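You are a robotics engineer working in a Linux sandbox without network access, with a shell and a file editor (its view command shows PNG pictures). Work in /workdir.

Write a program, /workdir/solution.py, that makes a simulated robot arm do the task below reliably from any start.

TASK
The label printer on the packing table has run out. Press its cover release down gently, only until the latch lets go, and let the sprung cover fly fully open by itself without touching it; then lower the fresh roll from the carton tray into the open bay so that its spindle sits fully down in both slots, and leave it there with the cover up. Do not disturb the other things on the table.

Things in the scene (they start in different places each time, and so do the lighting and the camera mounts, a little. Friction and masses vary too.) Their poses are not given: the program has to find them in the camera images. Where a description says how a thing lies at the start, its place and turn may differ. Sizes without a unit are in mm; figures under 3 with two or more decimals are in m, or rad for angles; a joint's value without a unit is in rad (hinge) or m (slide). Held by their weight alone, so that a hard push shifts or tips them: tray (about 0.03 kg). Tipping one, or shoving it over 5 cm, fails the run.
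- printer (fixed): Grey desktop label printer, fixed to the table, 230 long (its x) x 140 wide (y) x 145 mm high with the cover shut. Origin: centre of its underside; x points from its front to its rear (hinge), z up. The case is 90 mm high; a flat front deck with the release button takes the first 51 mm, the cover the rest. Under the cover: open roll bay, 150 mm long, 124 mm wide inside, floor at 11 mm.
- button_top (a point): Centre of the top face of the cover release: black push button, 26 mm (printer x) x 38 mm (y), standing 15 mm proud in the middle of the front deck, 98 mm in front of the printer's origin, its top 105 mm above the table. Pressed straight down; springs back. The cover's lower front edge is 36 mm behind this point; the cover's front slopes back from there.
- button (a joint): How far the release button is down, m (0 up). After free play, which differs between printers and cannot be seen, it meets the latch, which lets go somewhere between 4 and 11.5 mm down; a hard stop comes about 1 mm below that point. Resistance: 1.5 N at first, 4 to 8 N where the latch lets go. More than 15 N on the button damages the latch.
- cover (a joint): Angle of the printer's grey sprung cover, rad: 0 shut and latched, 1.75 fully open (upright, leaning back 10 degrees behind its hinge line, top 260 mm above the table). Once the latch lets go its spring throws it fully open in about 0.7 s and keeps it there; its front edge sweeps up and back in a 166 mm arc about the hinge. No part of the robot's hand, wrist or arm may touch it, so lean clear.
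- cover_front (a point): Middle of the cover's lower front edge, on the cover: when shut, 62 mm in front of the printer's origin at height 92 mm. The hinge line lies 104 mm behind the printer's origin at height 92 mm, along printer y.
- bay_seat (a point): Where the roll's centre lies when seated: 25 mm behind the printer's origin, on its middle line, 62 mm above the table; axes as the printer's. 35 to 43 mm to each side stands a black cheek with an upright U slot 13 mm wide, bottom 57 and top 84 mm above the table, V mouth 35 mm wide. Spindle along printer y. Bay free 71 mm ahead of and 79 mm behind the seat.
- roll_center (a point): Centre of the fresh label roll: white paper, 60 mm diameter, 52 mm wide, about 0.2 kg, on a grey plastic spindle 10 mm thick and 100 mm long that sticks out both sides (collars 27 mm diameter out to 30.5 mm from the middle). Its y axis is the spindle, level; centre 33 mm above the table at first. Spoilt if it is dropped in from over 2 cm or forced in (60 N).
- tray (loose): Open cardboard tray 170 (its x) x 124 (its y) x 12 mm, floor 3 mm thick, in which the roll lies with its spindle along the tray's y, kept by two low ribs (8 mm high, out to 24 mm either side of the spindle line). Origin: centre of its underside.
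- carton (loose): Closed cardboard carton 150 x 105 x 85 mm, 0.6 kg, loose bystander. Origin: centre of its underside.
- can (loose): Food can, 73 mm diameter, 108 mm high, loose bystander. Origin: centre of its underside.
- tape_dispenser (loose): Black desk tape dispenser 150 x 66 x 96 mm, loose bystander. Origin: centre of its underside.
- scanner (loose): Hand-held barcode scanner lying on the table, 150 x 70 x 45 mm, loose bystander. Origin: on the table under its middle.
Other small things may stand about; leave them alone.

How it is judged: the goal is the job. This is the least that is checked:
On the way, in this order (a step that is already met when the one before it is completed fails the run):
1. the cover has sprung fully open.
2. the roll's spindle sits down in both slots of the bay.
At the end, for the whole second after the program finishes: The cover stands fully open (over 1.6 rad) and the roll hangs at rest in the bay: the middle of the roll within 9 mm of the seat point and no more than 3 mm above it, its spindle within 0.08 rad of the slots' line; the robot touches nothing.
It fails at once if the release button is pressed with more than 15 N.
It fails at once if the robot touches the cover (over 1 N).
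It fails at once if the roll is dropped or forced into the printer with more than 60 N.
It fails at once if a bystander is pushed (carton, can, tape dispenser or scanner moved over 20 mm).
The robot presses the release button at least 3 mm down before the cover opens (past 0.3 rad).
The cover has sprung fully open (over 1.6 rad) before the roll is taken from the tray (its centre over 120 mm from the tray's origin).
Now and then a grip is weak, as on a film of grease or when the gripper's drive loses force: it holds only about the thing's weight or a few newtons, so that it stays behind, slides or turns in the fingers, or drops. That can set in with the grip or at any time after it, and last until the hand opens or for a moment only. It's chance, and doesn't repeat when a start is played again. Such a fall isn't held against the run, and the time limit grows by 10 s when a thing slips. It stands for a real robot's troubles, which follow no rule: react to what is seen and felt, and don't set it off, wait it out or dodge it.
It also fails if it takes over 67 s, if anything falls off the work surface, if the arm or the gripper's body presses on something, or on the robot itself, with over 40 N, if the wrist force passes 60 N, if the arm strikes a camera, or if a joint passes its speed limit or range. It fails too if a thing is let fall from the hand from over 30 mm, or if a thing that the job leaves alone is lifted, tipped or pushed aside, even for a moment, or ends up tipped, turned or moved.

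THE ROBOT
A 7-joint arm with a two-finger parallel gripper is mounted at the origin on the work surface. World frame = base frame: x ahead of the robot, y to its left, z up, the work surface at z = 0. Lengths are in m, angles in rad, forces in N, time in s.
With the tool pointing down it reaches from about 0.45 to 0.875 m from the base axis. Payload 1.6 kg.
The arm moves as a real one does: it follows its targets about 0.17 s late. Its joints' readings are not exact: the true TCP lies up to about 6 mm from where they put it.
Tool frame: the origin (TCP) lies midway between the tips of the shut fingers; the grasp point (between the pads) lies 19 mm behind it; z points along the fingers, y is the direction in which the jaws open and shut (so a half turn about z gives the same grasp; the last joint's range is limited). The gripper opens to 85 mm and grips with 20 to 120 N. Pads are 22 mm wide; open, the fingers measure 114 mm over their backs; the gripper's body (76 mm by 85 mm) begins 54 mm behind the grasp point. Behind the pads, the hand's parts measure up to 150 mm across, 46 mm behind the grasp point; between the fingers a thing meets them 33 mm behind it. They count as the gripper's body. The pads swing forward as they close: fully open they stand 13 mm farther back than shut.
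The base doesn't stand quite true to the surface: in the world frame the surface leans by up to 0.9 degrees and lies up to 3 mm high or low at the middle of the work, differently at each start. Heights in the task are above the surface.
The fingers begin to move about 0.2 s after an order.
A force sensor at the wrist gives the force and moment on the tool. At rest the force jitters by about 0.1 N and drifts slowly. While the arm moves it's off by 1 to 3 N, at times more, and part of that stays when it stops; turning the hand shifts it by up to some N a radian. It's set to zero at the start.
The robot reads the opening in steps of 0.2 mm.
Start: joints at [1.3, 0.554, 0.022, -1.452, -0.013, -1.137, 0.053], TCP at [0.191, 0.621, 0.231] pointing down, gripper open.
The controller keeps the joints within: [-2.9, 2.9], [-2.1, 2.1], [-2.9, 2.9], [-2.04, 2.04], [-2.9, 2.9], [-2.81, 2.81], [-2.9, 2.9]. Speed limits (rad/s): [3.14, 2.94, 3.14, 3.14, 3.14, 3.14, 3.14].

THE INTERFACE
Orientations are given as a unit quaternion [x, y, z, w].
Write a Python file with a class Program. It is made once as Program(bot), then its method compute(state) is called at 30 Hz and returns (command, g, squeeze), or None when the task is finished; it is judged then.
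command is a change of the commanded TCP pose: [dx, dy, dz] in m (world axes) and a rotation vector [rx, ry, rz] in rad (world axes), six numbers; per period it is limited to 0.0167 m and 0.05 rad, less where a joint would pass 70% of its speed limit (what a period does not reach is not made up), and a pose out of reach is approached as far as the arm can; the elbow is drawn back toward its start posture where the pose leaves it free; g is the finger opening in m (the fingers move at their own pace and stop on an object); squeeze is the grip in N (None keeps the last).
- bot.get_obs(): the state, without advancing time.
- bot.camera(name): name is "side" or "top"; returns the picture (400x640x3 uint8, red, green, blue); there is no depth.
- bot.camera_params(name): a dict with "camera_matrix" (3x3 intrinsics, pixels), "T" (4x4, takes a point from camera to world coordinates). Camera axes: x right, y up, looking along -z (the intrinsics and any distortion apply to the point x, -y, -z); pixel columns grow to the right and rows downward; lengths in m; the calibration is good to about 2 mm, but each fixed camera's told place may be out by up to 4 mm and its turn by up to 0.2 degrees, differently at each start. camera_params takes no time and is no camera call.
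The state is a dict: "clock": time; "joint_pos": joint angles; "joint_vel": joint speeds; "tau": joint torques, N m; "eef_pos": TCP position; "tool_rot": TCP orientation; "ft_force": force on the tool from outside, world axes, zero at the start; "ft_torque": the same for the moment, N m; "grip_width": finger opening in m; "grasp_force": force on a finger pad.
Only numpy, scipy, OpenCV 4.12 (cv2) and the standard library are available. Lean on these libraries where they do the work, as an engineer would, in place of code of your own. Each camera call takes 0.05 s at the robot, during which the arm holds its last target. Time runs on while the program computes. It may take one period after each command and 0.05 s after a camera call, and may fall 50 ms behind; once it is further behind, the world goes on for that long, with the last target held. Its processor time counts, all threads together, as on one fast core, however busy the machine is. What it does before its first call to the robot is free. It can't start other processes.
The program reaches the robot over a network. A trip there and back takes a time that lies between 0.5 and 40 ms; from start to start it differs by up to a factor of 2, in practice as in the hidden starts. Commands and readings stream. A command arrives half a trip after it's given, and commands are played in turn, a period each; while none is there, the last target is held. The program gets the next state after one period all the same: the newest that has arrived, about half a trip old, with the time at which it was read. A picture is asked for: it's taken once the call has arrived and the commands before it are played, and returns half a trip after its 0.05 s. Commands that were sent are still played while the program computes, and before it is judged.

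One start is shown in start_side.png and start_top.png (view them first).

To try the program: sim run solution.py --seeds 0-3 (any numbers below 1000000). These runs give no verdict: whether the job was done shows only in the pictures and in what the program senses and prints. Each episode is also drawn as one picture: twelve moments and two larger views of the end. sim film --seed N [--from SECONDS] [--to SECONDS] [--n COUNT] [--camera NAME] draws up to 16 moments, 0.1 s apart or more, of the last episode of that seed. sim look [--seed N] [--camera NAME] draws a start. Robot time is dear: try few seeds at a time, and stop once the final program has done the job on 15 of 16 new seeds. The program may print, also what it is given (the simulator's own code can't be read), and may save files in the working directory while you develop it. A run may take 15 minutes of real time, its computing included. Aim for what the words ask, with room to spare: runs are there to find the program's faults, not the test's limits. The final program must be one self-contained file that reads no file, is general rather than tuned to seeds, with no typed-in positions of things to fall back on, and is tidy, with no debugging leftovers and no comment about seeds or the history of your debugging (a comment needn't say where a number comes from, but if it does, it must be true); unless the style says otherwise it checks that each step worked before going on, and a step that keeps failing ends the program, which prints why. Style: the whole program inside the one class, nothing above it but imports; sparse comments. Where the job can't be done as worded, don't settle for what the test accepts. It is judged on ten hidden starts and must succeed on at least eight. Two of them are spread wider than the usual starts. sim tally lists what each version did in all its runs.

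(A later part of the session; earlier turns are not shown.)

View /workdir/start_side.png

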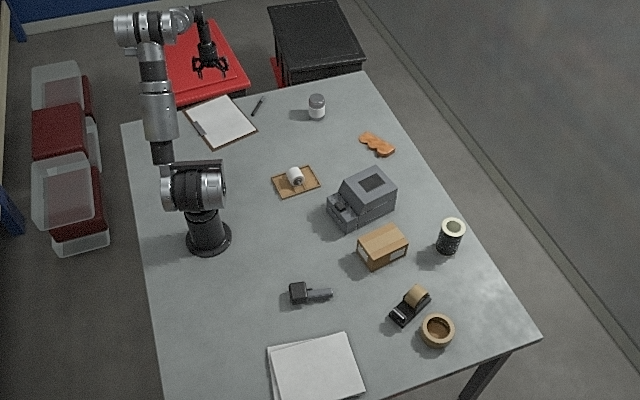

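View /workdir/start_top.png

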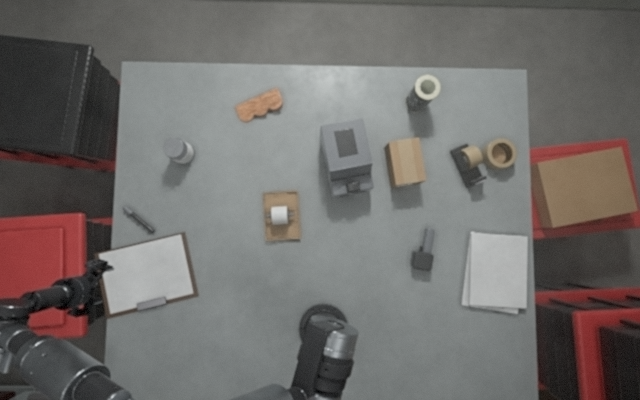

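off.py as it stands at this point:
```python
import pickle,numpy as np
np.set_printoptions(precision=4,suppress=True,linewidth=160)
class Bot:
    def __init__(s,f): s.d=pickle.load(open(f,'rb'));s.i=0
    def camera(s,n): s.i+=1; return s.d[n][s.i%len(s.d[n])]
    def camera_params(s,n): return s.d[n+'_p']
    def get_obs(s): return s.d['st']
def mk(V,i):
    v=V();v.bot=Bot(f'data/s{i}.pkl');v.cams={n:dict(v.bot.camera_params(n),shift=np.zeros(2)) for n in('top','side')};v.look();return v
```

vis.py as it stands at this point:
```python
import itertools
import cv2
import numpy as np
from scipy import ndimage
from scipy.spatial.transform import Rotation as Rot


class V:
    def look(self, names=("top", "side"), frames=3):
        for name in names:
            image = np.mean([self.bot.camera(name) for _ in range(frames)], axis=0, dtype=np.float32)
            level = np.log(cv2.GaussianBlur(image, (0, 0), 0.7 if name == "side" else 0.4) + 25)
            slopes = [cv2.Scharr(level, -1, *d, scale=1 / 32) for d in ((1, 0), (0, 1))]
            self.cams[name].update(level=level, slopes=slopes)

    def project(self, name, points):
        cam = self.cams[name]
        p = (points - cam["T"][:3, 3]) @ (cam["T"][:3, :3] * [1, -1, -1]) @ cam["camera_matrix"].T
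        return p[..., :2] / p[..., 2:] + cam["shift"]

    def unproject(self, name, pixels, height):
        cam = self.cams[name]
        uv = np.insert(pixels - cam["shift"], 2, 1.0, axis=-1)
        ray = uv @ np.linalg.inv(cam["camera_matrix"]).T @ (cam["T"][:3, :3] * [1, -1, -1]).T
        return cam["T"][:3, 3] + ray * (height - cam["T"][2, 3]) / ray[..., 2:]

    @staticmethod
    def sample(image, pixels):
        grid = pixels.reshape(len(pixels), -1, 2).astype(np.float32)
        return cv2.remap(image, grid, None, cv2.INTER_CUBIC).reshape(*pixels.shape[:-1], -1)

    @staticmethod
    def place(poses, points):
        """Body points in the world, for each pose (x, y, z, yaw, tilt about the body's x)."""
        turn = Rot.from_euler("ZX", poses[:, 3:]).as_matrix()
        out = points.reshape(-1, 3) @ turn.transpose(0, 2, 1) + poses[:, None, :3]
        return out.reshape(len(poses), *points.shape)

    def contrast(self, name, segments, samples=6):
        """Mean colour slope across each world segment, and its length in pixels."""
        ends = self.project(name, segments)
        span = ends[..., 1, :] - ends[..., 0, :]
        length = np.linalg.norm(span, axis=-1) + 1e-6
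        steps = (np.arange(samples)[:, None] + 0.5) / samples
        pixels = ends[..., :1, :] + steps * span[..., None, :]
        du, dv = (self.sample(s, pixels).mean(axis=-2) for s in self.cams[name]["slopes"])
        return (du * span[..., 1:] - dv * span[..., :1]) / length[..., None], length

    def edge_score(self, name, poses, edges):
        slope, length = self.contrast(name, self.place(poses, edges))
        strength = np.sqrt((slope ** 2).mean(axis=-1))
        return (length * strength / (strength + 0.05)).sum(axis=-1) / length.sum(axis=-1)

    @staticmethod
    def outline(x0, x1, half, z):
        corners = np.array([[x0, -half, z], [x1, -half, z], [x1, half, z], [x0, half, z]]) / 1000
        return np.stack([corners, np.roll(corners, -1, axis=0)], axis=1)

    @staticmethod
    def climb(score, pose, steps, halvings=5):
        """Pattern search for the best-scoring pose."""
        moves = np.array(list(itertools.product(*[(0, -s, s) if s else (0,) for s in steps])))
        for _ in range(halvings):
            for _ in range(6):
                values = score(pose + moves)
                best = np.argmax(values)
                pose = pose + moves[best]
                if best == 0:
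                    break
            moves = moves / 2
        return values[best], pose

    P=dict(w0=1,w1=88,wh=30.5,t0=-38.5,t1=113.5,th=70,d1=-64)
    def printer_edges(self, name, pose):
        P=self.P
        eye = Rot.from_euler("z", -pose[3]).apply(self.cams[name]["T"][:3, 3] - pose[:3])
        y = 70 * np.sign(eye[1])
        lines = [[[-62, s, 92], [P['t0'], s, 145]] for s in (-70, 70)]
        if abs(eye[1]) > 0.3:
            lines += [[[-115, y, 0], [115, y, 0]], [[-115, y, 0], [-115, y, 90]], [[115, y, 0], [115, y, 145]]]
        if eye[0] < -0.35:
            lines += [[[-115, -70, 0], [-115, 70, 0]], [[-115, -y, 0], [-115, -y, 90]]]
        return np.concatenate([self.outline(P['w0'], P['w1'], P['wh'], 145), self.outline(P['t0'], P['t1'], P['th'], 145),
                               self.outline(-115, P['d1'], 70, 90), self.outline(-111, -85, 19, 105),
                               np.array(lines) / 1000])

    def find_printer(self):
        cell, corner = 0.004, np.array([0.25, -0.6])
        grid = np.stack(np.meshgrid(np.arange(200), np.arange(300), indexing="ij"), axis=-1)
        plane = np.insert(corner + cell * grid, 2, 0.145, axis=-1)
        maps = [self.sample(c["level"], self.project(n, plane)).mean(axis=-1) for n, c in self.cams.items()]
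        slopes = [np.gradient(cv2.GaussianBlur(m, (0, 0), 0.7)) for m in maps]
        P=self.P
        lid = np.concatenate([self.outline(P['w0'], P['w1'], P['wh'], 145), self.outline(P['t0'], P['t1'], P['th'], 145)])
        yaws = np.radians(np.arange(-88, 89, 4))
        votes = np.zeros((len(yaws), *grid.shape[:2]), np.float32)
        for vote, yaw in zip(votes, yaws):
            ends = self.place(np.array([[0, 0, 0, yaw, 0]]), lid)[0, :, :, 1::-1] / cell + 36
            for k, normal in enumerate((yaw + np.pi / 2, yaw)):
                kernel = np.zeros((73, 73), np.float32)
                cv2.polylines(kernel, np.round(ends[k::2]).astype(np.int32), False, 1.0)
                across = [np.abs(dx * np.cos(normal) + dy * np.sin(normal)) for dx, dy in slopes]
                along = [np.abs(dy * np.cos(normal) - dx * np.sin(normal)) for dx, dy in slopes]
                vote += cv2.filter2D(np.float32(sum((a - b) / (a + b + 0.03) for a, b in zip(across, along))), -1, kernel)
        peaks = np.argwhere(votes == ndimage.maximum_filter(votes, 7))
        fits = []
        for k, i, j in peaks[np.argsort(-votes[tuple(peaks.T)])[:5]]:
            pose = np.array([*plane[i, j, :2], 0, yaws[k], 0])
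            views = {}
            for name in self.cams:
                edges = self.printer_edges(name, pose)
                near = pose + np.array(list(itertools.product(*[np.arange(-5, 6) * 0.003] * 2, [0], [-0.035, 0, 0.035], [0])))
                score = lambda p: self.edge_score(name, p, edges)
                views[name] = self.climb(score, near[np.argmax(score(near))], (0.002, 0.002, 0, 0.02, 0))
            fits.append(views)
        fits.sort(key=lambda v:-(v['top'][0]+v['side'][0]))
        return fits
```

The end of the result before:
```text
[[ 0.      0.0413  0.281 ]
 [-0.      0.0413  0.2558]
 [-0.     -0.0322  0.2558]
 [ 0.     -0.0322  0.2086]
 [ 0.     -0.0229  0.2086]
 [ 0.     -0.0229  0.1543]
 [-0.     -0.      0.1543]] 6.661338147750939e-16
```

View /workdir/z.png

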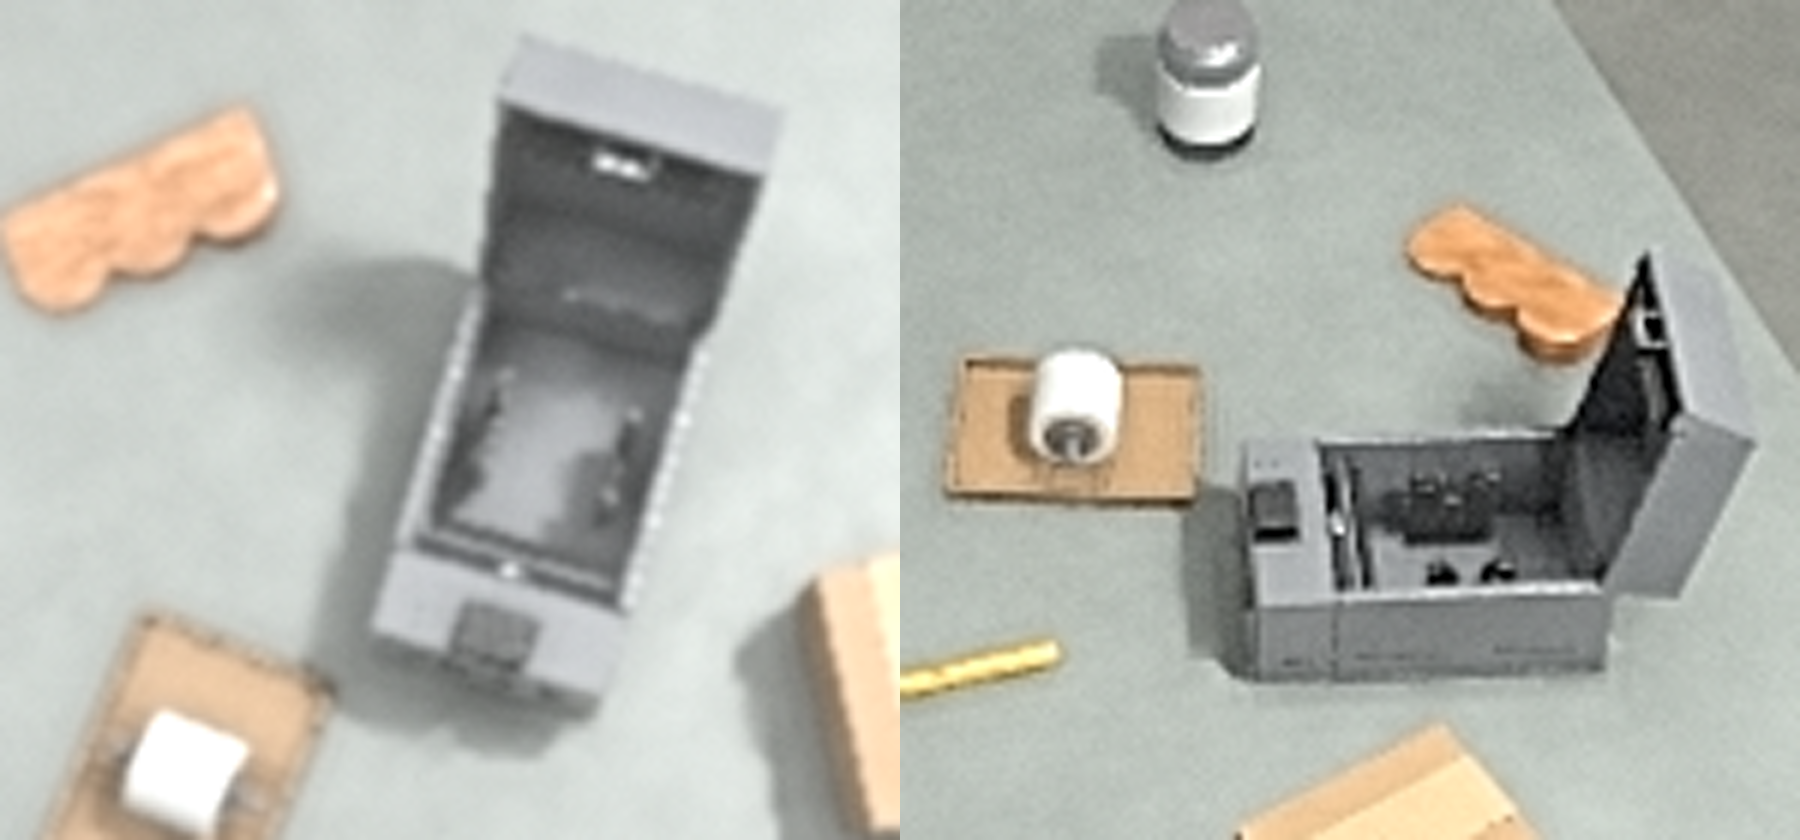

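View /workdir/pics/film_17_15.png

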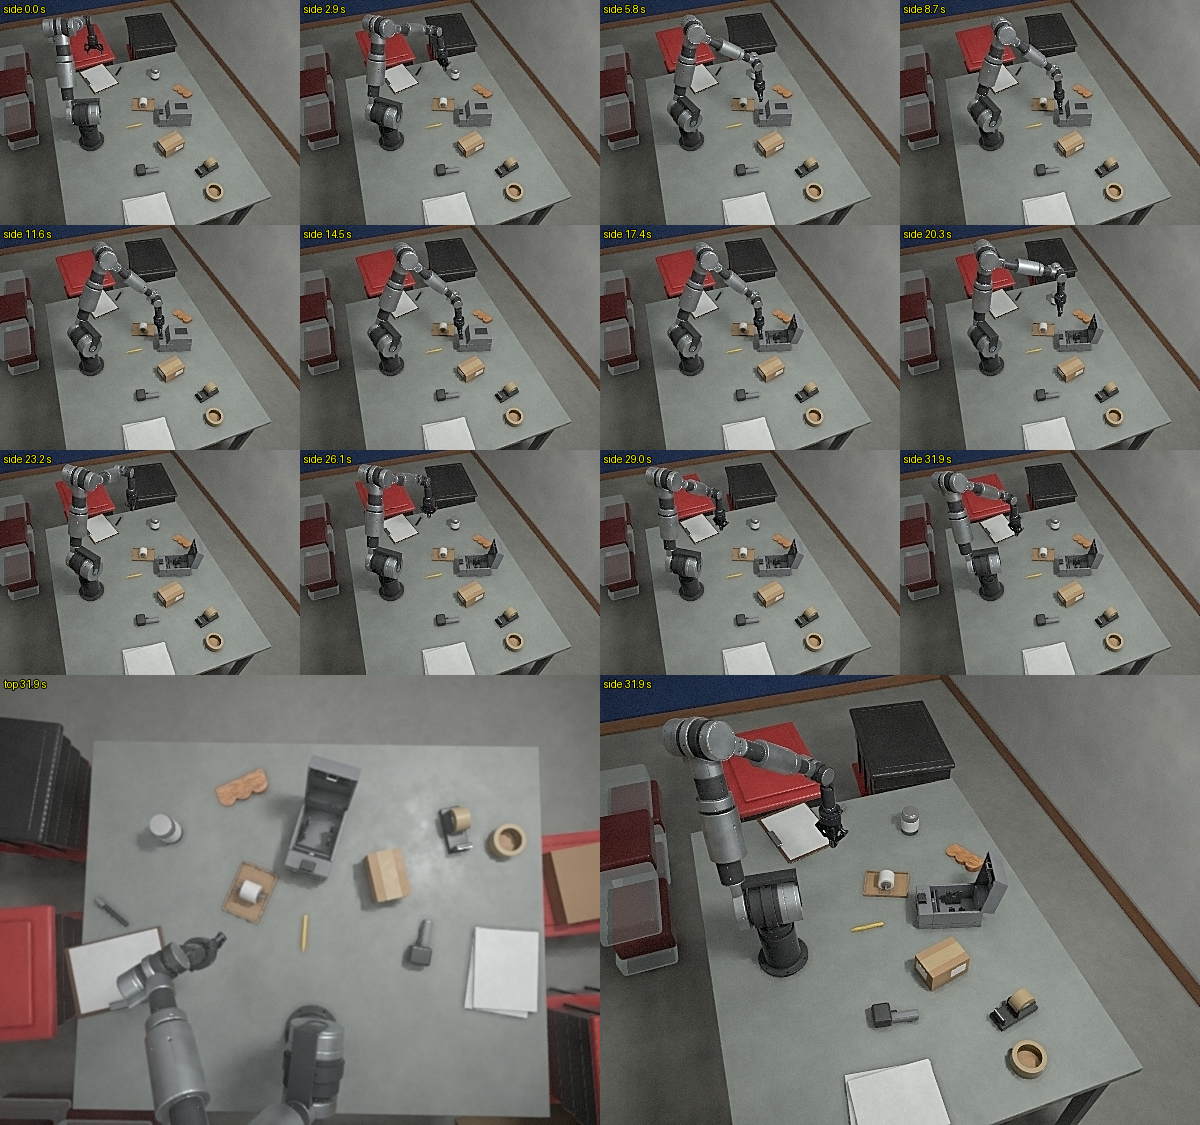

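```bash
cd /workdir; sim film --seed 15 --from 15.9 --to 17.0 --n 12 --camera side
python3 - <<'E'
s=open('vis.py').read()
s=s[:s.index("    P=dict(")]
s+='''    def lid_edges(self):
        """The shut cover's flat top and the window in it."""
        return np.concatenate([self.outline(-38.5, 113.5, 70, 145), self.outline(1, 88, 30.5, 145)])

    def printer_edges(self, name, pose):
        eye = Rot.from_euler("z", -pose[3]).apply(self.cams[name]["T"][:3, 3] - pose[:3])
        y = 70 * np.sign(eye[1])
        lines = [[[-62, s, 92], [-38.5, s, 145]] for s in (-70, 70)]
        if abs(eye[1]) > 0.3:
            lines += [[[-115, y, 0], [115, y, 0]], [[-115, y, 0], [-115, y, 90]], [[115, y, 0], [115, y, 145]]]
        if eye[0] < -0.35:
            lines += [[[-115, -70, 0], [-115, 70, 0]], [[-115, -y, 0], [-115, -y, 90]]]
        deck, button = self.outline(-115, -64, 70, 90)[[0, 2, 3]], self.outline(-111, -85, 19, 105)
        return np.concatenate([self.lid_edges(), deck, button, np.array(lines) / 1000])

    def printer_guesses(self):
        """Poses at which the lid's outline shows in both views, warped to the lid's height."""
        plane = self.plane(0.145)
        maps = [self.sample(c["level"], self.project(n, plane)).mean(axis=-1) for n, c in self.cams.items()]
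        dx, dy = np.stack([np.gradient(cv2.GaussianBlur(m, (0, 0), 0.7)) for m in maps], axis=1)
        yaws = np.radians(np.arange(-88, 89, 4))
        votes = np.zeros((len(yaws), *plane.shape[:2]), np.float32)
        for vote, yaw in zip(votes, yaws):
            ends = self.place([[0, 0, 0, yaw, 0]], self.lid_edges())[0, :, :, 1::-1] / self.CELL + 36
            for k, normal in enumerate((yaw + np.pi / 2, yaw)):
                kernel = np.zeros((73, 73), np.float32)
                cv2.polylines(kernel, np.round(ends[k::2]).astype(np.int32), False, 1.0)
                across = np.abs(dx * np.cos(normal) + dy * np.sin(normal))
                along = np.abs(dy * np.cos(normal) - dx * np.sin(normal))
                vote += cv2.filter2D(np.float32((across - along) / (across + along + 0.03)).sum(axis=0), -1, kernel)
        return [np.array([*plane[i, j, :2], 0, yaws[k], 0]) for k, i, j in self.peaks(votes, 5)]

    CELL = 0.004
    def plane(self, height):
        x, y = np.mgrid[0.15:1.0:self.CELL, -0.7:0.7:self.CELL]
        return np.dstack([x, y, np.full_like(x, height)])

    @staticmethod
    def peaks(votes, count):
        found = np.argwhere(votes == ndimage.maximum_filter(votes, 7))
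        return found[np.argsort(-votes[tuple(found.T)])[:count]]

    def fit_printer(self, name, guess, yaw_step):
        edges = self.printer_edges(name, guess)
        score = lambda poses: self.edge_score(name, self.place(poses, edges))
        shifts = np.arange(-6, 7) * 0.003
        near = guess + list(itertools.product(shifts, shifts, [0], {-yaw_step, 0, yaw_step}, [0]))
        return self.climb(score, near[np.argmax(score(near))], (0.002, 0.002, 0, yaw_step / 2, 0))

    def find_printer(self):
        """Fit the printer in each view, then shift both views so that they agree on it."""
        fits = [[self.fit_printer(n, guess, 0.035) for n in self.cams] for guess in self.printer_guesses()]
        (top_score, top), (side_score, side) = max(fits, key=lambda f: f[0][0] + f[1][0])
        self.dbg=(top_score,side_score,side[3]-top[3],[round(f[0][0]+f[1][0],2) for f in fits if np.linalg.norm(f[0][1]-top)>.02 and np.linalg.norm(f[1][1]-side)>.02])
        if top_score + side_score < 0.8:
            return None
        seen = {n: self.fit_printer(n, (top + side) / 2, 0)[1] for n in self.cams}
        pose = 0.68 * seen["top"] + 0.32 * seen["side"]
        for name, cam in self.cams.items():
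            there, here = self.project(name, self.place([seen[name], pose], np.array([0, 0, 0.12])))
            cam["shift"] = there - here
        return pose

    def roll_score(self, name, poses):
        """How well a bright cylinder's silhouette matches the view at each pose."""
        centre = poses[:, None, :3]
        axis = self.place(poses, np.array([[0, 1.0, 0]])) - centre
        view = self.cams[name]["T"][:3, 3] - centre
        axis *= np.where((axis * view).sum(axis=-1, keepdims=True) < 0, -1, 1)
        side = np.cross(axis, view)
        side /= np.linalg.norm(side, axis=-1, keepdims=True)
        angles = np.linspace(0, np.pi, 6)[:, None]
        arc = 0.03 * (np.cos(angles) * side + np.sin(angles) * np.cross(side, axis)) - 0.026 * axis
        ring = centre + np.concatenate([arc, -arc], axis=1)
        self.ring=ring
        slope, length = self.contrast(name, np.stack([ring, np.roll(ring, -1, axis=1)], axis=2), 4)
        inward = slope[..., 2]
        return (length * inward / (np.abs(inward) + 0.15)).sum(axis=-1) / length.sum(axis=-1)

    def find_roll(self):
        plane = self.plane(0.045)
        blobs = []
        for name, cam in self.cams.items():
            white = self.sample(cam["level"], self.project(name, plane)).min(axis=-1)
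            blobs.append(cv2.GaussianBlur(white, (0, 0), 3.5) - cv2.GaussianBlur(white, (0, 0), 10))
        score = lambda poses: sum(self.roll_score(n, poses) for n in self.cams)
        fits = []
        for i, j in self.peaks(np.minimum(*blobs) + blobs[0], 5):
            for yaw in np.arange(4) * np.pi / 4:
                fits.append(self.climb(score, np.array([*plane[i, j, :2], 0.033, yaw, 0]), (0.004, 0.004, 0, 0.2, 0), 2))
        fits.sort(key=lambda f:-f[0])
        return self.climb(score, fits[0][1], (0.002, 0.002, 0.002, 0.06, 0)),fits
'''
s=s.replace('''        turn = Rot.from_euler("ZX"''','''        poses = np.asarray(poses)
        turn = Rot.from_euler("ZX"''')
open('vis2.py','w').write(s)
E
cat > t2.py <<'E'
from vis2 import *;from off import *;import time
T=[]
w=lambda a:(a+np.pi/2)%np.pi-np.pi/2
for i in range(16):
    v=mk(V,i);t=time.process_time();P=v.find_printer();t1=time.process_time();(s,r),F=v.find_roll();t2=time.process_time()
    e=v.outline(-85,85,62,10)
    ts,tr=v.climb(lambda p:sum(v.edge_score(n,v.place(p,e)) for n in v.cams),r*[1,1,1,1,0]-[0,0,.033,0,0],(.003,.003,.002,.04,0))
    d=Rot.from_euler('z',-tr[3]).apply(r[:3]-tr[:3])*1e3
    print(i,'%.2f %.2f'%(t1-t,t2-t1),np.array(v.dbg[:3]).round(3),max(v.dbg[3]),'| roll %.2f'%s,r[:3].round(3),round(w(r[3]),2),'turned %.2f other %.2f'%(max([0]+[f[0] for f in F if np.linalg.norm(f[1][:2]-r[:2])<.03 and abs(w(f[1][3]-r[3]))>.3]),max([0]+[f[0] for f in F if np.linalg.norm(f[1][:2]-r[:2])>.03])),'tray %.2f'%ts,d.round(1),round(r[3]-tr[3],3))
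    for n in v.cams:
        v.roll_score(n,r[None]);g=v.project(n,v.ring);c=g.mean((0,1)).astype(int)-30
        im=cv2.resize(v.bot.d[n][0][c[1]:c[1]+60,c[0]:c[0]+60,::-1],None,fx=4,fy=4,interpolation=cv2.INTER_CUBIC)
        for q in (g,v.project(n,v.place([tr],e))[0]): cv2.polylines(im,np.round((q-c+.5)*4-.5).astype(np.int32),True,(0,255,0))
        T.append(im)
cv2.imwrite('z.png',np.vstack([np.hstack(T[i*8:i*8+8]) for i in range(4)]))
E
python3 t2.py; ls pics
```

View /workdir/z.png

```text
picture: /workdir/pics/part_0_15.png
film_17_15.png
look_1.png
look_2.png
look_3.png
look_4.png
look_5.png
look_6.png
look_7.png
part_0_15.png
Traceback (most recent call last):
  File "/workdir/t2.py", line 5, in <module>
    v=mk(V,i);t=time.process_time();P=v.find_printer();t1=time.process_time();(s,r),F=v.find_roll();t2=time.process_time()
                                      ~~~~~~~~~~~~~~^^
  File "/workdir/vis2.py", line 125, in find_printer
    fits = [[self.fit_printer(n, guess, 0.035) for n in self.cams] for guess in self.printer_guesses()]
             ~~~~~~~~~~~~~~~~^^^^^^^^^^^^^^^^^
  File "/workdir/vis2.py", line 121, in fit_printer
    return self.climb(score, near[np.argmax(score(near))], (0.002, 0.002, 0, yaw_step / 2, 0))
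                                            ~~~~~^^^^^^
  File "/workdir/vis2.py", line 118, in <lambda>
    score = lambda poses: self.edge_score(name, self.place(poses, edges))
                          ~~~~~~~~~~~~~~~^^^^^^^^^^^^^^^^^^^^^^^^^^^^^^^^
TypeError: V.edge_score() missing 1 required positional argument: 'edges'
```

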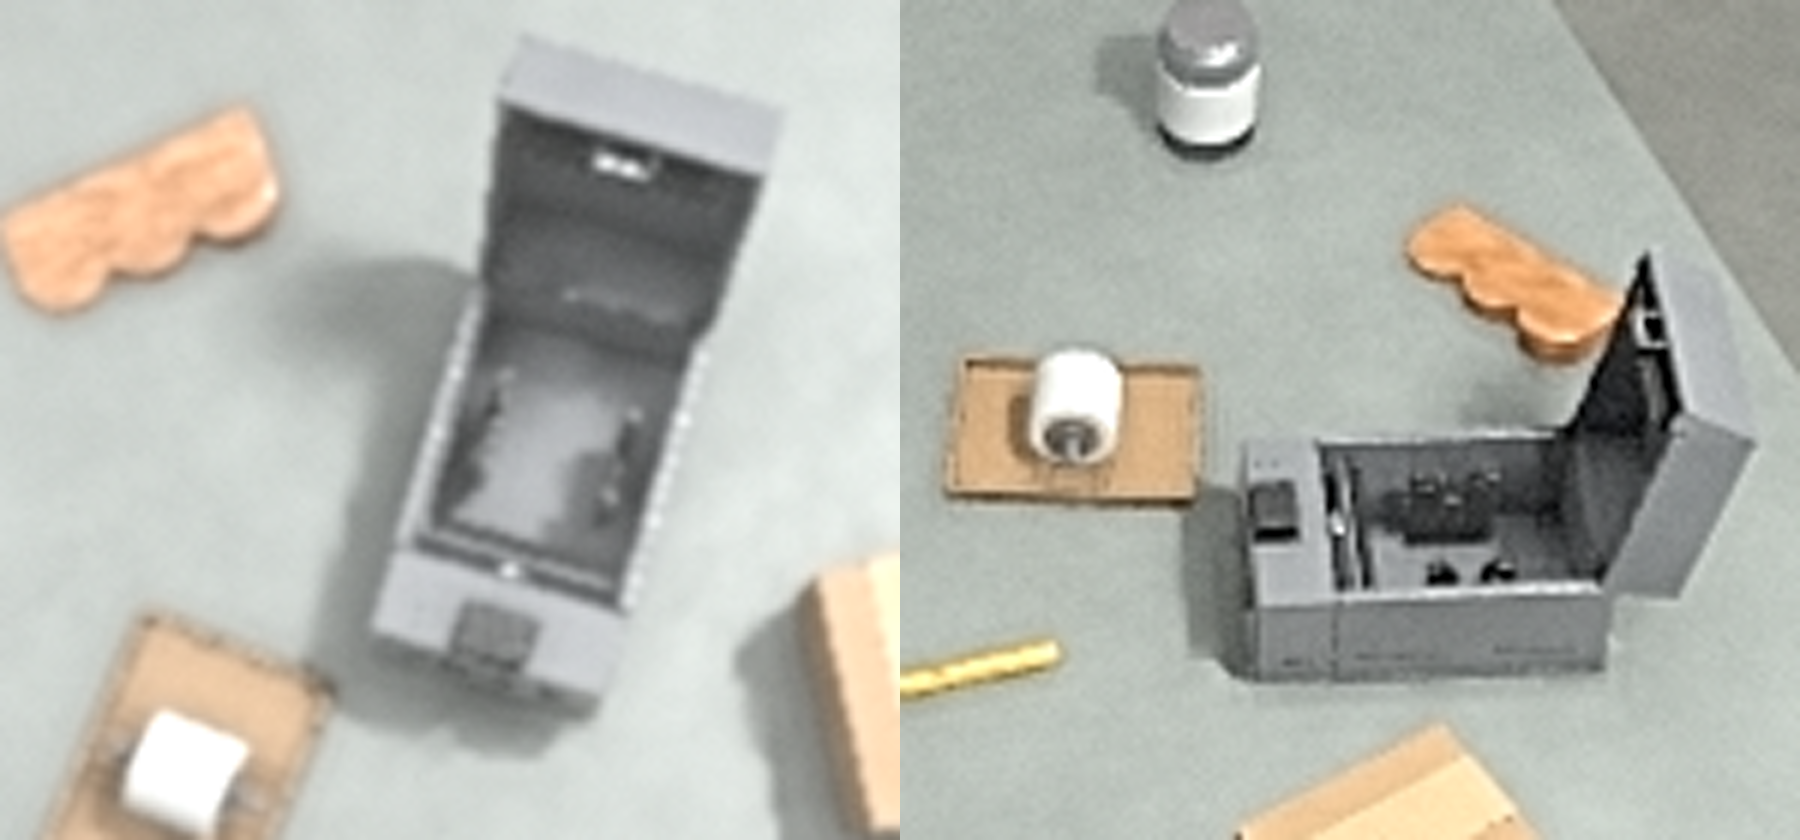

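```bash
cd /workdir; sed -i 's/def edge_score(self, name, poses, edges)/def edge_score(self, name, segments)/; s/self.contrast(name, self.place(poses, edges))/self.contrast(name, segments)/' vis2.py; python3 t2.py
```

View /workdir/z.png

View /workdir/pics/part_0_15.png

```text
0 0.89 0.14 [ 0.557  0.697 -0.01 ] 0.86 | roll 0.40 [0.303 0.515 0.018] -1.45 turned 0.32 other 0.20 tray 0.54 [ 0.8  7.4 13.2] -0.183
1 0.84 0.14 [0.561 0.632 0.026] 0.7 | roll 0.30 [0.294 0.508 0.032] 0.15 turned 0.27 other 0.22 tray 0.24 [-0.7  8.4 31.8] 0.055
2 0.84 0.13 [0.55  0.663 0.023] 0.81 | roll 0.32 [0.506 0.158 0.034] 1.12 turned 0.24 other 0.28 tray 0.85 [ 2.4 -6.  38.9] -0.21
3 0.84 0.14 [0.599 0.63  0.005] 0.93 | roll 0.19 [ 0.826 -0.38   0.032] 0.05 turned 0.10 other 0.17 tray 0.65 [-5.4 -4.8 26.8] 0.065
4 0.85 0.14 [ 0.545  0.603 -0.007] 0.69 | roll 0.33 [ 0.317 -0.576  0.027] 1.44 turned 0.26 other 0.28 tray 0.26 [12.6  2.  37.3] -0.133
5 0.88 0.15 [0.581 0.647 0.004] 0.88 | roll 0.45 [ 0.835 -0.329  0.039] 0.55 turned 0.26 other 0.28 tray 0.79 [-6.4  9.6 26.6] -0.05
6 0.87 0.15 [0.48  0.572 0.016] 0.7 | roll 0.36 [0.287 0.51  0.017] -1.28 turned 0.25 other 0.22 tray 0.42 [-10.6  10.5  26.9] -0.052
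7 0.85 0.14 [ 0.594  0.606 -0.005] 0.94 | roll 0.35 [0.295 0.514 0.021] 0.19 turned 0.20 other 0.19 tray 0.76 [  2.1 -19.9  22. ] 0.11
8 0.86 0.16 [ 0.521  0.528 -0.004] 0.73 | roll 0.31 [0.937 0.619 0.037] 0.94 turned 0.10 other 0.17 tray 0.55 [ 1.  -7.1 30.9] -0.005
9 0.83 0.16 [0.594 0.631 0.013] 0.61 | roll 0.24 [0.935 0.652 0.038] 0.99 turned 0.07 other 0.21 tray 0.54 [14.2  3.1 30.6] 0.038
10 0.84 0.14 [0.521 0.608 0.048] 0.81 | roll 0.27 [0.285 0.505 0.029] -1.25 turned 0.18 other 0.22 tray 0.42 [-5.6 19.4 32.8] -0.113
11 0.86 0.20 [0.546 0.595 0.016] 0.74 | roll 0.34 [ 0.186 -0.356  0.01 ] -0.06 turned 0.12 other 0.13 tray 0.39 [-0.6  2.9 25.9] 0.147
12 0.86 0.15 [0.599 0.608 0.021] 0.92 | roll 0.39 [ 0.595 -0.309  0.032] -0.15 turned 0.21 other 0.26 tray 1.27 [-4.9  3.6 38.2] -0.04
13 0.93 0.14 [0.556 0.705 0.002] 0.71 | roll 0.28 [0.287 0.502 0.027] -1.18 turned 0.17 other 0.21 tray 0.34 [ 2.5  2.9 26.5] -0.11
14 0.93 0.15 [ 0.578  0.689 -0.002] 0.83 | roll 0.40 [ 0.636 -0.666  0.03 ] 0.46 turned 0.30 other 0.27 tray 0.84 [ 17.2 -18.6  28.5] -0.095
15 0.85 0.17 [0.516 0.639 0.002] 0.75 | roll 0.39 [0.295 0.519 0.012] -1.34 turned 0.27 other 0.27 tray 0.31 [-1.9  8.2 29.5] -0.095
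```

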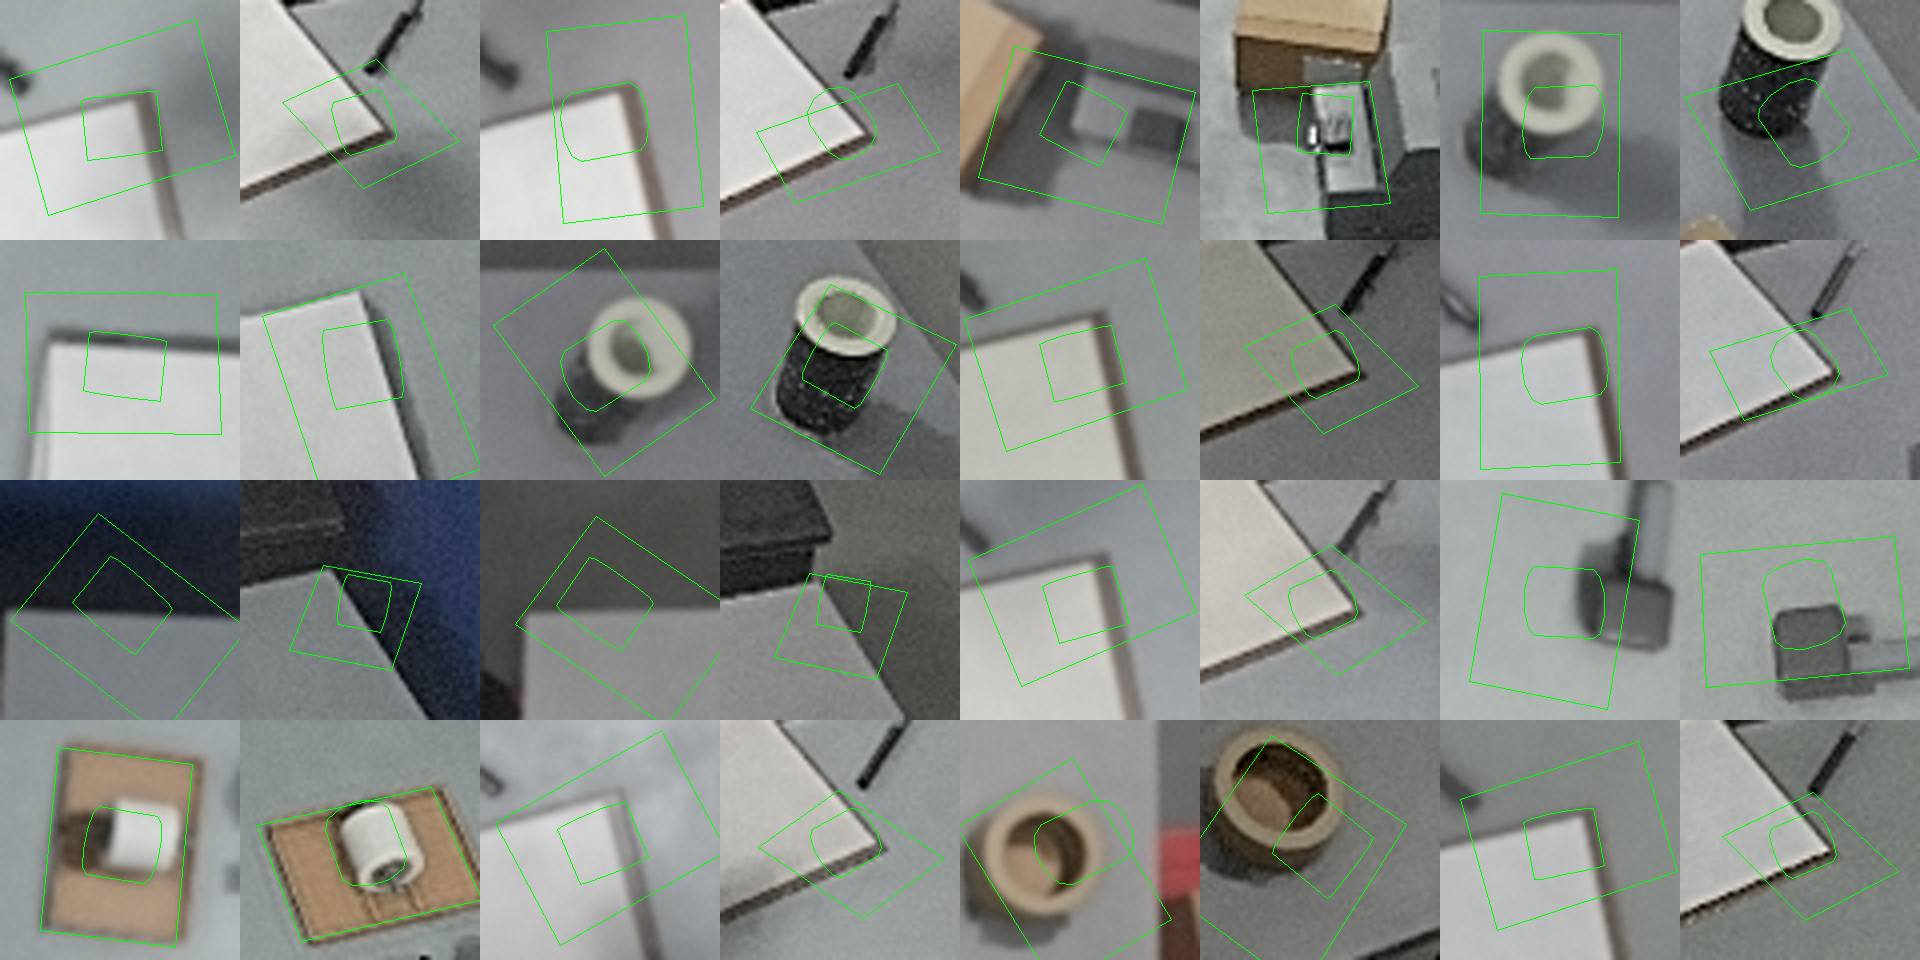

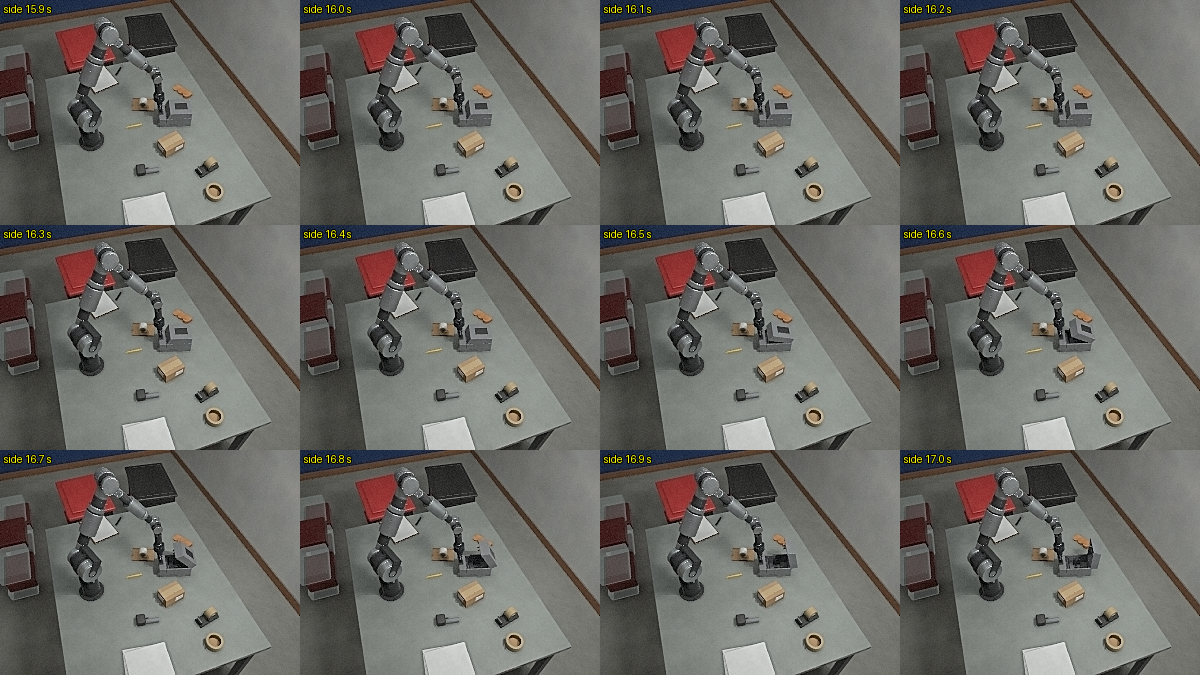

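```bash
cd /workdir; python3 - <<'E'
s=open('vis2.py').read()
s=s.replace("inward = slope[..., 2]","inward = -slope[..., 2]").replace("from scipy import ndimage","from scipy import ndimage, optimize")
s=s.replace('''    def find_printer(self):''','''    def snap(self, name, pose, edges):
        """Least-squares x, y and yaw that put short pieces of the edges on the nearest image edges."""
        pieces = []
        for a, b in edges:
            knots = np.linspace(a, b, 2 + int(np.linalg.norm(b - a) / 0.02))
            pieces += zip(knots[:-1], knots[1:])
        pieces = np.array(pieces)
        ends = self.project(name, self.place([pose], pieces))[0]
        normal = (ends[:, 1] - ends[:, 0])[:, ::-1] * [1, -1]
        normal /= np.linalg.norm(normal, axis=1, keepdims=True)
        offsets = np.linspace(-1.5, 1.5, 61)
        slope, _ = self.contrast(name, ends + offsets[:, None, None, None] * normal[:, None])
        strength = np.linalg.norm(slope, axis=-1)
        peak = np.maximum(strength - 0.75 * strength.max(axis=0), 1e-9)
        found = ends.mean(axis=1) + (offsets @ peak / peak.sum(axis=0))[:, None] * normal
        weight = np.minimum(strength.max(axis=0) / 0.1, 1) * (np.abs(offsets[strength.argmax(axis=0)]) < 1.5)
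        basis = np.eye(5)[[0, 1, 3]]

        def misfit(change):
            model = self.project(name, self.place([pose + change @ basis], pieces.mean(axis=1)))[0]
            return weight * ((model - found) * normal).sum(axis=1)

        fit = optimize.least_squares(misfit, np.zeros(3), loss="cauchy", f_scale=0.25, x_scale=[0.003, 0.003, 0.04])
        return pose + fit.x @ basis

    def find_printer(self):''')
s=s.replace('''    def contrast(self, name, segments, samples=6):''','''    def contrast(self, name, ends, samples=6):''').replace("        ends = self.project(name, segments)\n","").replace("self.contrast(name, segments)","self.contrast(name, self.project(name, segments))").replace("self.contrast(name, np.stack([ring, np.roll(ring, -1, axis=1)], axis=2), 4)","self.contrast(name, self.project(name,np.stack([ring, np.roll(ring, -1, axis=1)], axis=2)), 4)")
s=s.replace('''        seen = {n: self.fit_printer(n, (top + side) / 2, 0)[1] for n in self.cams}
''','''        seen = {"top": top, "side": side}
        for name in 2 * list(seen):
            seen[name] = self.snap(name, seen[name], self.printer_edges(name, seen[name]))
        self.dbg=(top_score,side_score,seen['side'][3]-seen['top'][3],self.dbg[3])
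''')
open('vis2.py','w').write(s)
E
python3 t2.py
```

View /workdir/z.png

```text
0 1.17 0.14 [0.557 0.697 0.009] 0.86 | roll 0.97 [ 0.513 -0.16   0.039] 0.75 turned 0.69 other 0.45 tray 1.20 [ 5.4  9.6 31.4] 0.098
1 0.90 0.12 [0.561 0.632 0.004] 0.7 | roll 0.92 [ 0.542 -0.209  0.039] -0.22 turned 0.76 other 0.49 tray 1.05 [ 1.2  1.9 30.9] 0.055
2 0.89 0.12 [0.55  0.663 0.01 ] 0.81 | roll 0.88 [ 0.527 -0.299  0.037] -0.33 turned 0.69 other 0.47 tray 1.20 [ 3.7  0.8 30.6] -0.02
3 0.92 0.14 [0.599 0.63  0.005] 0.93 | roll 0.94 [ 0.573 -0.353  0.031] -0.1 turned 0.76 other 0.40 tray 1.25 [-1.   1.2 36.5] -0.015
4 0.93 0.15 [0.545 0.603 0.002] 0.69 | roll 1.08 [ 0.614 -0.273  0.036] -0.29 turned 0.91 other 0.50 tray 1.23 [-6.1  2.1 34.8] -0.005
5 0.92 0.13 [ 0.581  0.647 -0.004] 0.88 | roll 0.81 [0.425 0.361 0.035] -0.23 turned 0.65 other 0.45 tray 1.23 [-1.5 13.  25.2] 0.102
6 0.95 0.14 [ 0.48   0.572 -0.01 ] 0.7 | roll 0.84 [0.576 0.404 0.042] -1.53 turned 0.80 other 0.48 tray 0.87 [-8.5 24.8 33.8] 0.135
7 0.95 0.13 [ 0.594  0.606 -0.001] 0.94 | roll 1.00 [ 0.475 -0.318  0.034] -0.36 turned 0.81 other 0.50 tray 1.33 [-3.7  2.  33.9] -0.078
8 0.99 0.13 [0.521 0.528 0.006] 0.73 | roll 1.06 [0.544 0.33  0.03 ] 0.3 turned 0.88 other 0.55 tray 1.00 [ 4.4  4.4 31. ] 0.015
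9 0.98 0.15 [0.594 0.631 0.   ] 0.61 | roll 0.92 [0.433 0.223 0.033] 0.57 turned 0.70 other 0.46 tray 1.24 [ 4.9  7.1 26.1] -0.025
10 0.92 0.13 [0.521 0.608 0.006] 0.81 | roll 0.98 [ 0.545 -0.209  0.037] 0.31 turned 0.76 other 0.44 tray 1.27 [-2.3 -0.4 38.6] -0.037
11 0.98 0.13 [0.546 0.595 0.005] 0.74 | roll 0.98 [0.454 0.221 0.03 ] -0.24 turned 0.83 other 0.43 tray 0.98 [-0.1 -4.7 34.8] 0.022
12 1.03 0.15 [0.599 0.608 0.023] 0.92 | roll 1.09 [ 0.601 -0.325  0.045] -0.14 turned 0.83 other 0.50 tray 1.25 [ 4.8 -8.  43.5] -0.032
13 0.95 0.15 [ 0.556  0.705 -0.003] 0.71 | roll 0.95 [ 0.622 -0.295  0.032] -0.65 turned 0.73 other 0.42 tray 1.19 [ 1.2 -6.7 28.6] 0.072
14 1.05 0.14 [0.578 0.689 0.011] 0.83 | roll 1.11 [0.528 0.263 0.028] 0.29 turned 0.92 other 0.47 tray 1.24 [-1.6 -2.7 34.8] 0.005
15 0.94 0.12 [0.516 0.639 0.011] 0.75 | roll 1.09 [0.442 0.203 0.034] -0.4 turned 0.86 other 0.57 tray 1.01 [ 0.1  4.  22.8] -0.032
```

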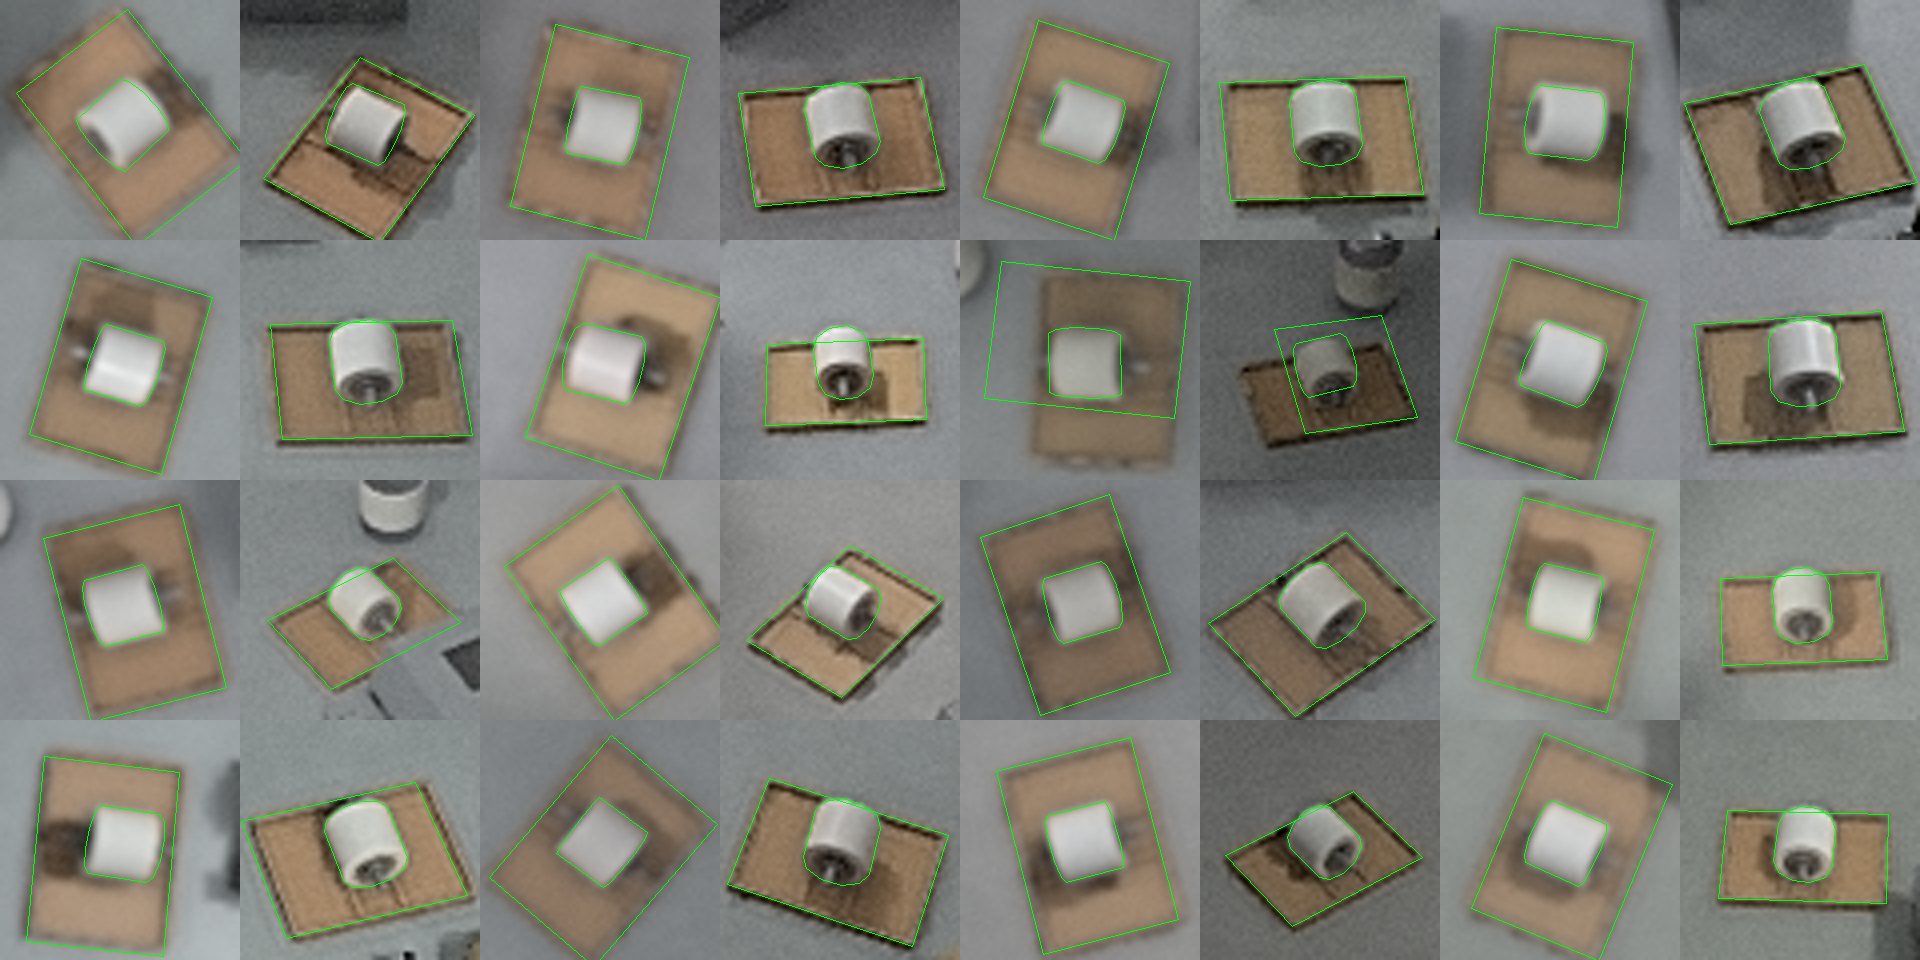

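```bash
cd /workdir; python3 - <<'E'
s=open('vis2.py').read()
a=s.index("    def roll_score");
s=s[:a]+'''    def loop_score(self, name, loop, colour, soft):
        """Strength of a closed outline whose inside has more of the given colour than its outside."""
        pixels = self.project(name, loop)
        slope, length = self.contrast(name, np.stack([np.roll(pixels, -1, axis=1), pixels], axis=2), 4)
        inward = slope @ colour
        return (length * inward / (np.abs(inward) + soft)).sum(axis=-1) / length.sum(axis=-1)

    G=0.;SOFT=.15;OFF=25;CW=.6
    def roll_score(self, name, poses):
        """How well a white cylinder with a dark collar on its near end matches the view at each pose."""
        centre = poses[:, None, :3]
        axis = self.place(poses, np.array([[0, 1.0, 0]])) - centre
        view = self.cams[name]["T"][:3, 3] - centre
        facing = (axis * view).sum(axis=-1, keepdims=True) / np.linalg.norm(view, axis=-1, keepdims=True)
        axis *= np.where(facing < 0, -1, 1)
        side = np.cross(axis, view)
        side /= np.linalg.norm(side, axis=-1, keepdims=True)
        angles = np.linspace(0, np.pi, 7)[:, None]
        arc = np.cos(angles) * side + np.sin(angles) * np.cross(side, axis)
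        far = (0.03+self.G) * arc - (0.026+self.G) * axis
        paper = centre + np.concatenate([far, -far], axis=1)
        collar = centre + 0.028 * axis + 0.015 * np.concatenate([arc[:, 1:], -arc[:, 1:]], axis=1)
        self.ring=paper;self.col=collar
        return (self.loop_score(name, paper, [0, 0, 1], self.SOFT)
                + self.CW * np.abs(facing).ravel() * self.loop_score(name, collar, [0, -1, 0], self.SOFT))

    def fit_tray(self, roll):
        rim = self.outline(-85, 85, 62, 7)
        rim = np.concatenate([np.linspace(a, b, 4, endpoint=False) for a, b in rim])
        score = lambda poses: sum(self.loop_score(n, self.place(poses, rim[::self.DIR]), [1, 0, -1], 0.15) for n in self.cams)
        starts = [np.array([*roll[:2], 0, roll[3] + turn, 0]) for turn in (0, np.pi / 2)]
        return max((self.climb(score, s, (0.004, 0.004, 0.002, 0.06, 0)) for s in starts), key=lambda f: f[0])
    DIR=1
'''+s[s.index("    def find_roll"):]
s=s.replace("0.4) + 25)","0.4) + self.OFF)*((110+self.OFF)/135)")
open('vis2.py','w').write(s)
E
cat > t3.py <<'E'
from vis2 import *;from off import *
w=lambda a:(a+np.pi/2)%np.pi-np.pi/2
vs=[mk(V,i) for i in range(16)]
for v in vs:v.find_printer()
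r=vs[0].find_roll()[0][1];o=[]
for V.DIR in(1,-1):o.append((vs[0].fit_tray(r)[0],V.DIR))
print(o);V.DIR=max(o)[1]
for v in vs: v.ts,v.tr=v.fit_tray(v.find_roll()[0][1])
print(np.array([[v.ts,v.tr[2]*1e3] for v in vs]).T.round(2))
for V.OFF,V.G,V.SOFT,V.CW in [(25,0,.15,.6),(25,.001,.15,.6),(25,.001,.3,.6),(25,.001,.15,1),(150,0,.15,.6),(150,0.0005,.08,.6),(150,0,.15,1)]:
    O=[]
    for v in vs:
        v.look();(s,r),F=v.find_roll();tr=v.tr
        O.append([*Rot.from_euler('z',-tr[3]).apply(r[:3]-tr[:3])*1e3,w(r[3]-tr[3])*100,s,s-max([0]+[f[0] for f in F if np.linalg.norm(f[1][:2]-r[:2])<.03 and abs(w(f[1][3]-r[3]))>.3]),max([0]+[f[0] for f in F if np.linalg.norm(f[1][:2]-r[:2])>.03])])
    O=np.array(O);print(V.OFF,V.G,V.SOFT,V.CW,'mean',O.mean(0)[:4].round(2),'sd',O.std(0)[:4].round(2),O[:,4:6].min(0),O[:,6].max())
print(O.round(2))
E
python3 t3.py
```

```text
[(np.float64(0.026229667765613734), 1), (np.float64(0.6945265071780407), -1)]
[[ 0.69  0.63  0.63  0.64  0.63  0.61  0.6   0.61  0.58  0.57  0.61  0.58  0.66  0.64  0.59  0.55]
 [-2.38 -2.38  0.75 -4.75 -2.    8.   -4.75 -4.63  2.    2.12 -2.63 -1.75  1.88 -3.38 -3.75 -0.25]]
25 0 0.15 0.6 mean [ 0.66  0.57 36.51 -2.72] sd [1.9  4.97 3.91 4.59] [0.922  0.1908] 0.6964029125491786
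25 0.001 0.15 0.6 mean [ 0.84  0.56 35.52 -2.32] sd [1.83 5.04 3.34 3.74] [0.8382 0.1803] 0.6933800134956327
25 0.001 0.3 0.6 mean [ 0.86  0.64 35.2  -1.34] sd [1.78 5.19 3.25 3.06] [0.5431 0.106 ] 0.4954690389548498
25 0.001 0.15 1 mean [ 0.77  0.4  35.84 -2.17] sd [1.88 5.03 3.53 4.42] [0.9363 0.279 ] 0.854906854658652
150 0 0.15 0.6 mean [ 0.67  0.62 36.67 -2.22] sd [1.9  5.03 3.91 3.75] [0.9106 0.1591] 0.6871875655614806
150 0.0005 0.08 0.6 mean [ 0.73  0.31 36.63 -3.06] sd [2.06 5.   4.08 6.  ] [1.167  0.2253] 0.8949916713099798
150 0 0.15 1 mean [ 0.62  0.59 37.12 -2.97] sd [1.88 4.87 3.5  4.13] [1.0079 0.2198] 0.8492020086872853
[[  1.01   4.59  36.13  -8.62   1.07   0.43   0.45]
 [  2.74   1.81  43.5    0.75   1.14   0.38   0.56]
 [  0.05  -1.42  35.25  -5.25   1.06   0.34   0.85]
 [ -0.35   4.11  38.62  -4.13   1.22   0.44   0.6 ]
 [  4.23  -3.7   40.    -1.09   1.29   0.42   0.57]
 [  2.29 -12.    32.5    4.87   1.01   0.22   0.49]
 [ -1.17   3.57  39.75   0.37   1.01   0.28   0.45]
 [ -0.54   0.49  39.63  -0.37   1.2    0.39   0.52]
 [  1.3    5.09  30.75  -4.5    1.29   0.48   0.54]
 [  3.27   8.81  32.5   -9.38   1.15   0.29   0.49]
 [ -0.88   3.39  39.38  -7.5    1.13   0.41   0.47]
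 [ -2.34  -0.96  35.     0.     1.28   0.42   0.43]
 [ -1.53  -4.2   42.    -7.13   1.34   0.52   0.6 ]
 [  1.53  -4.8   38.25   2.63   1.14   0.46   0.58]
 [  1.79   1.15  34.25  -6.66   1.37   0.47   0.5 ]
 [ -1.55   3.56  36.38  -1.46   1.42   0.53   0.71]]
```

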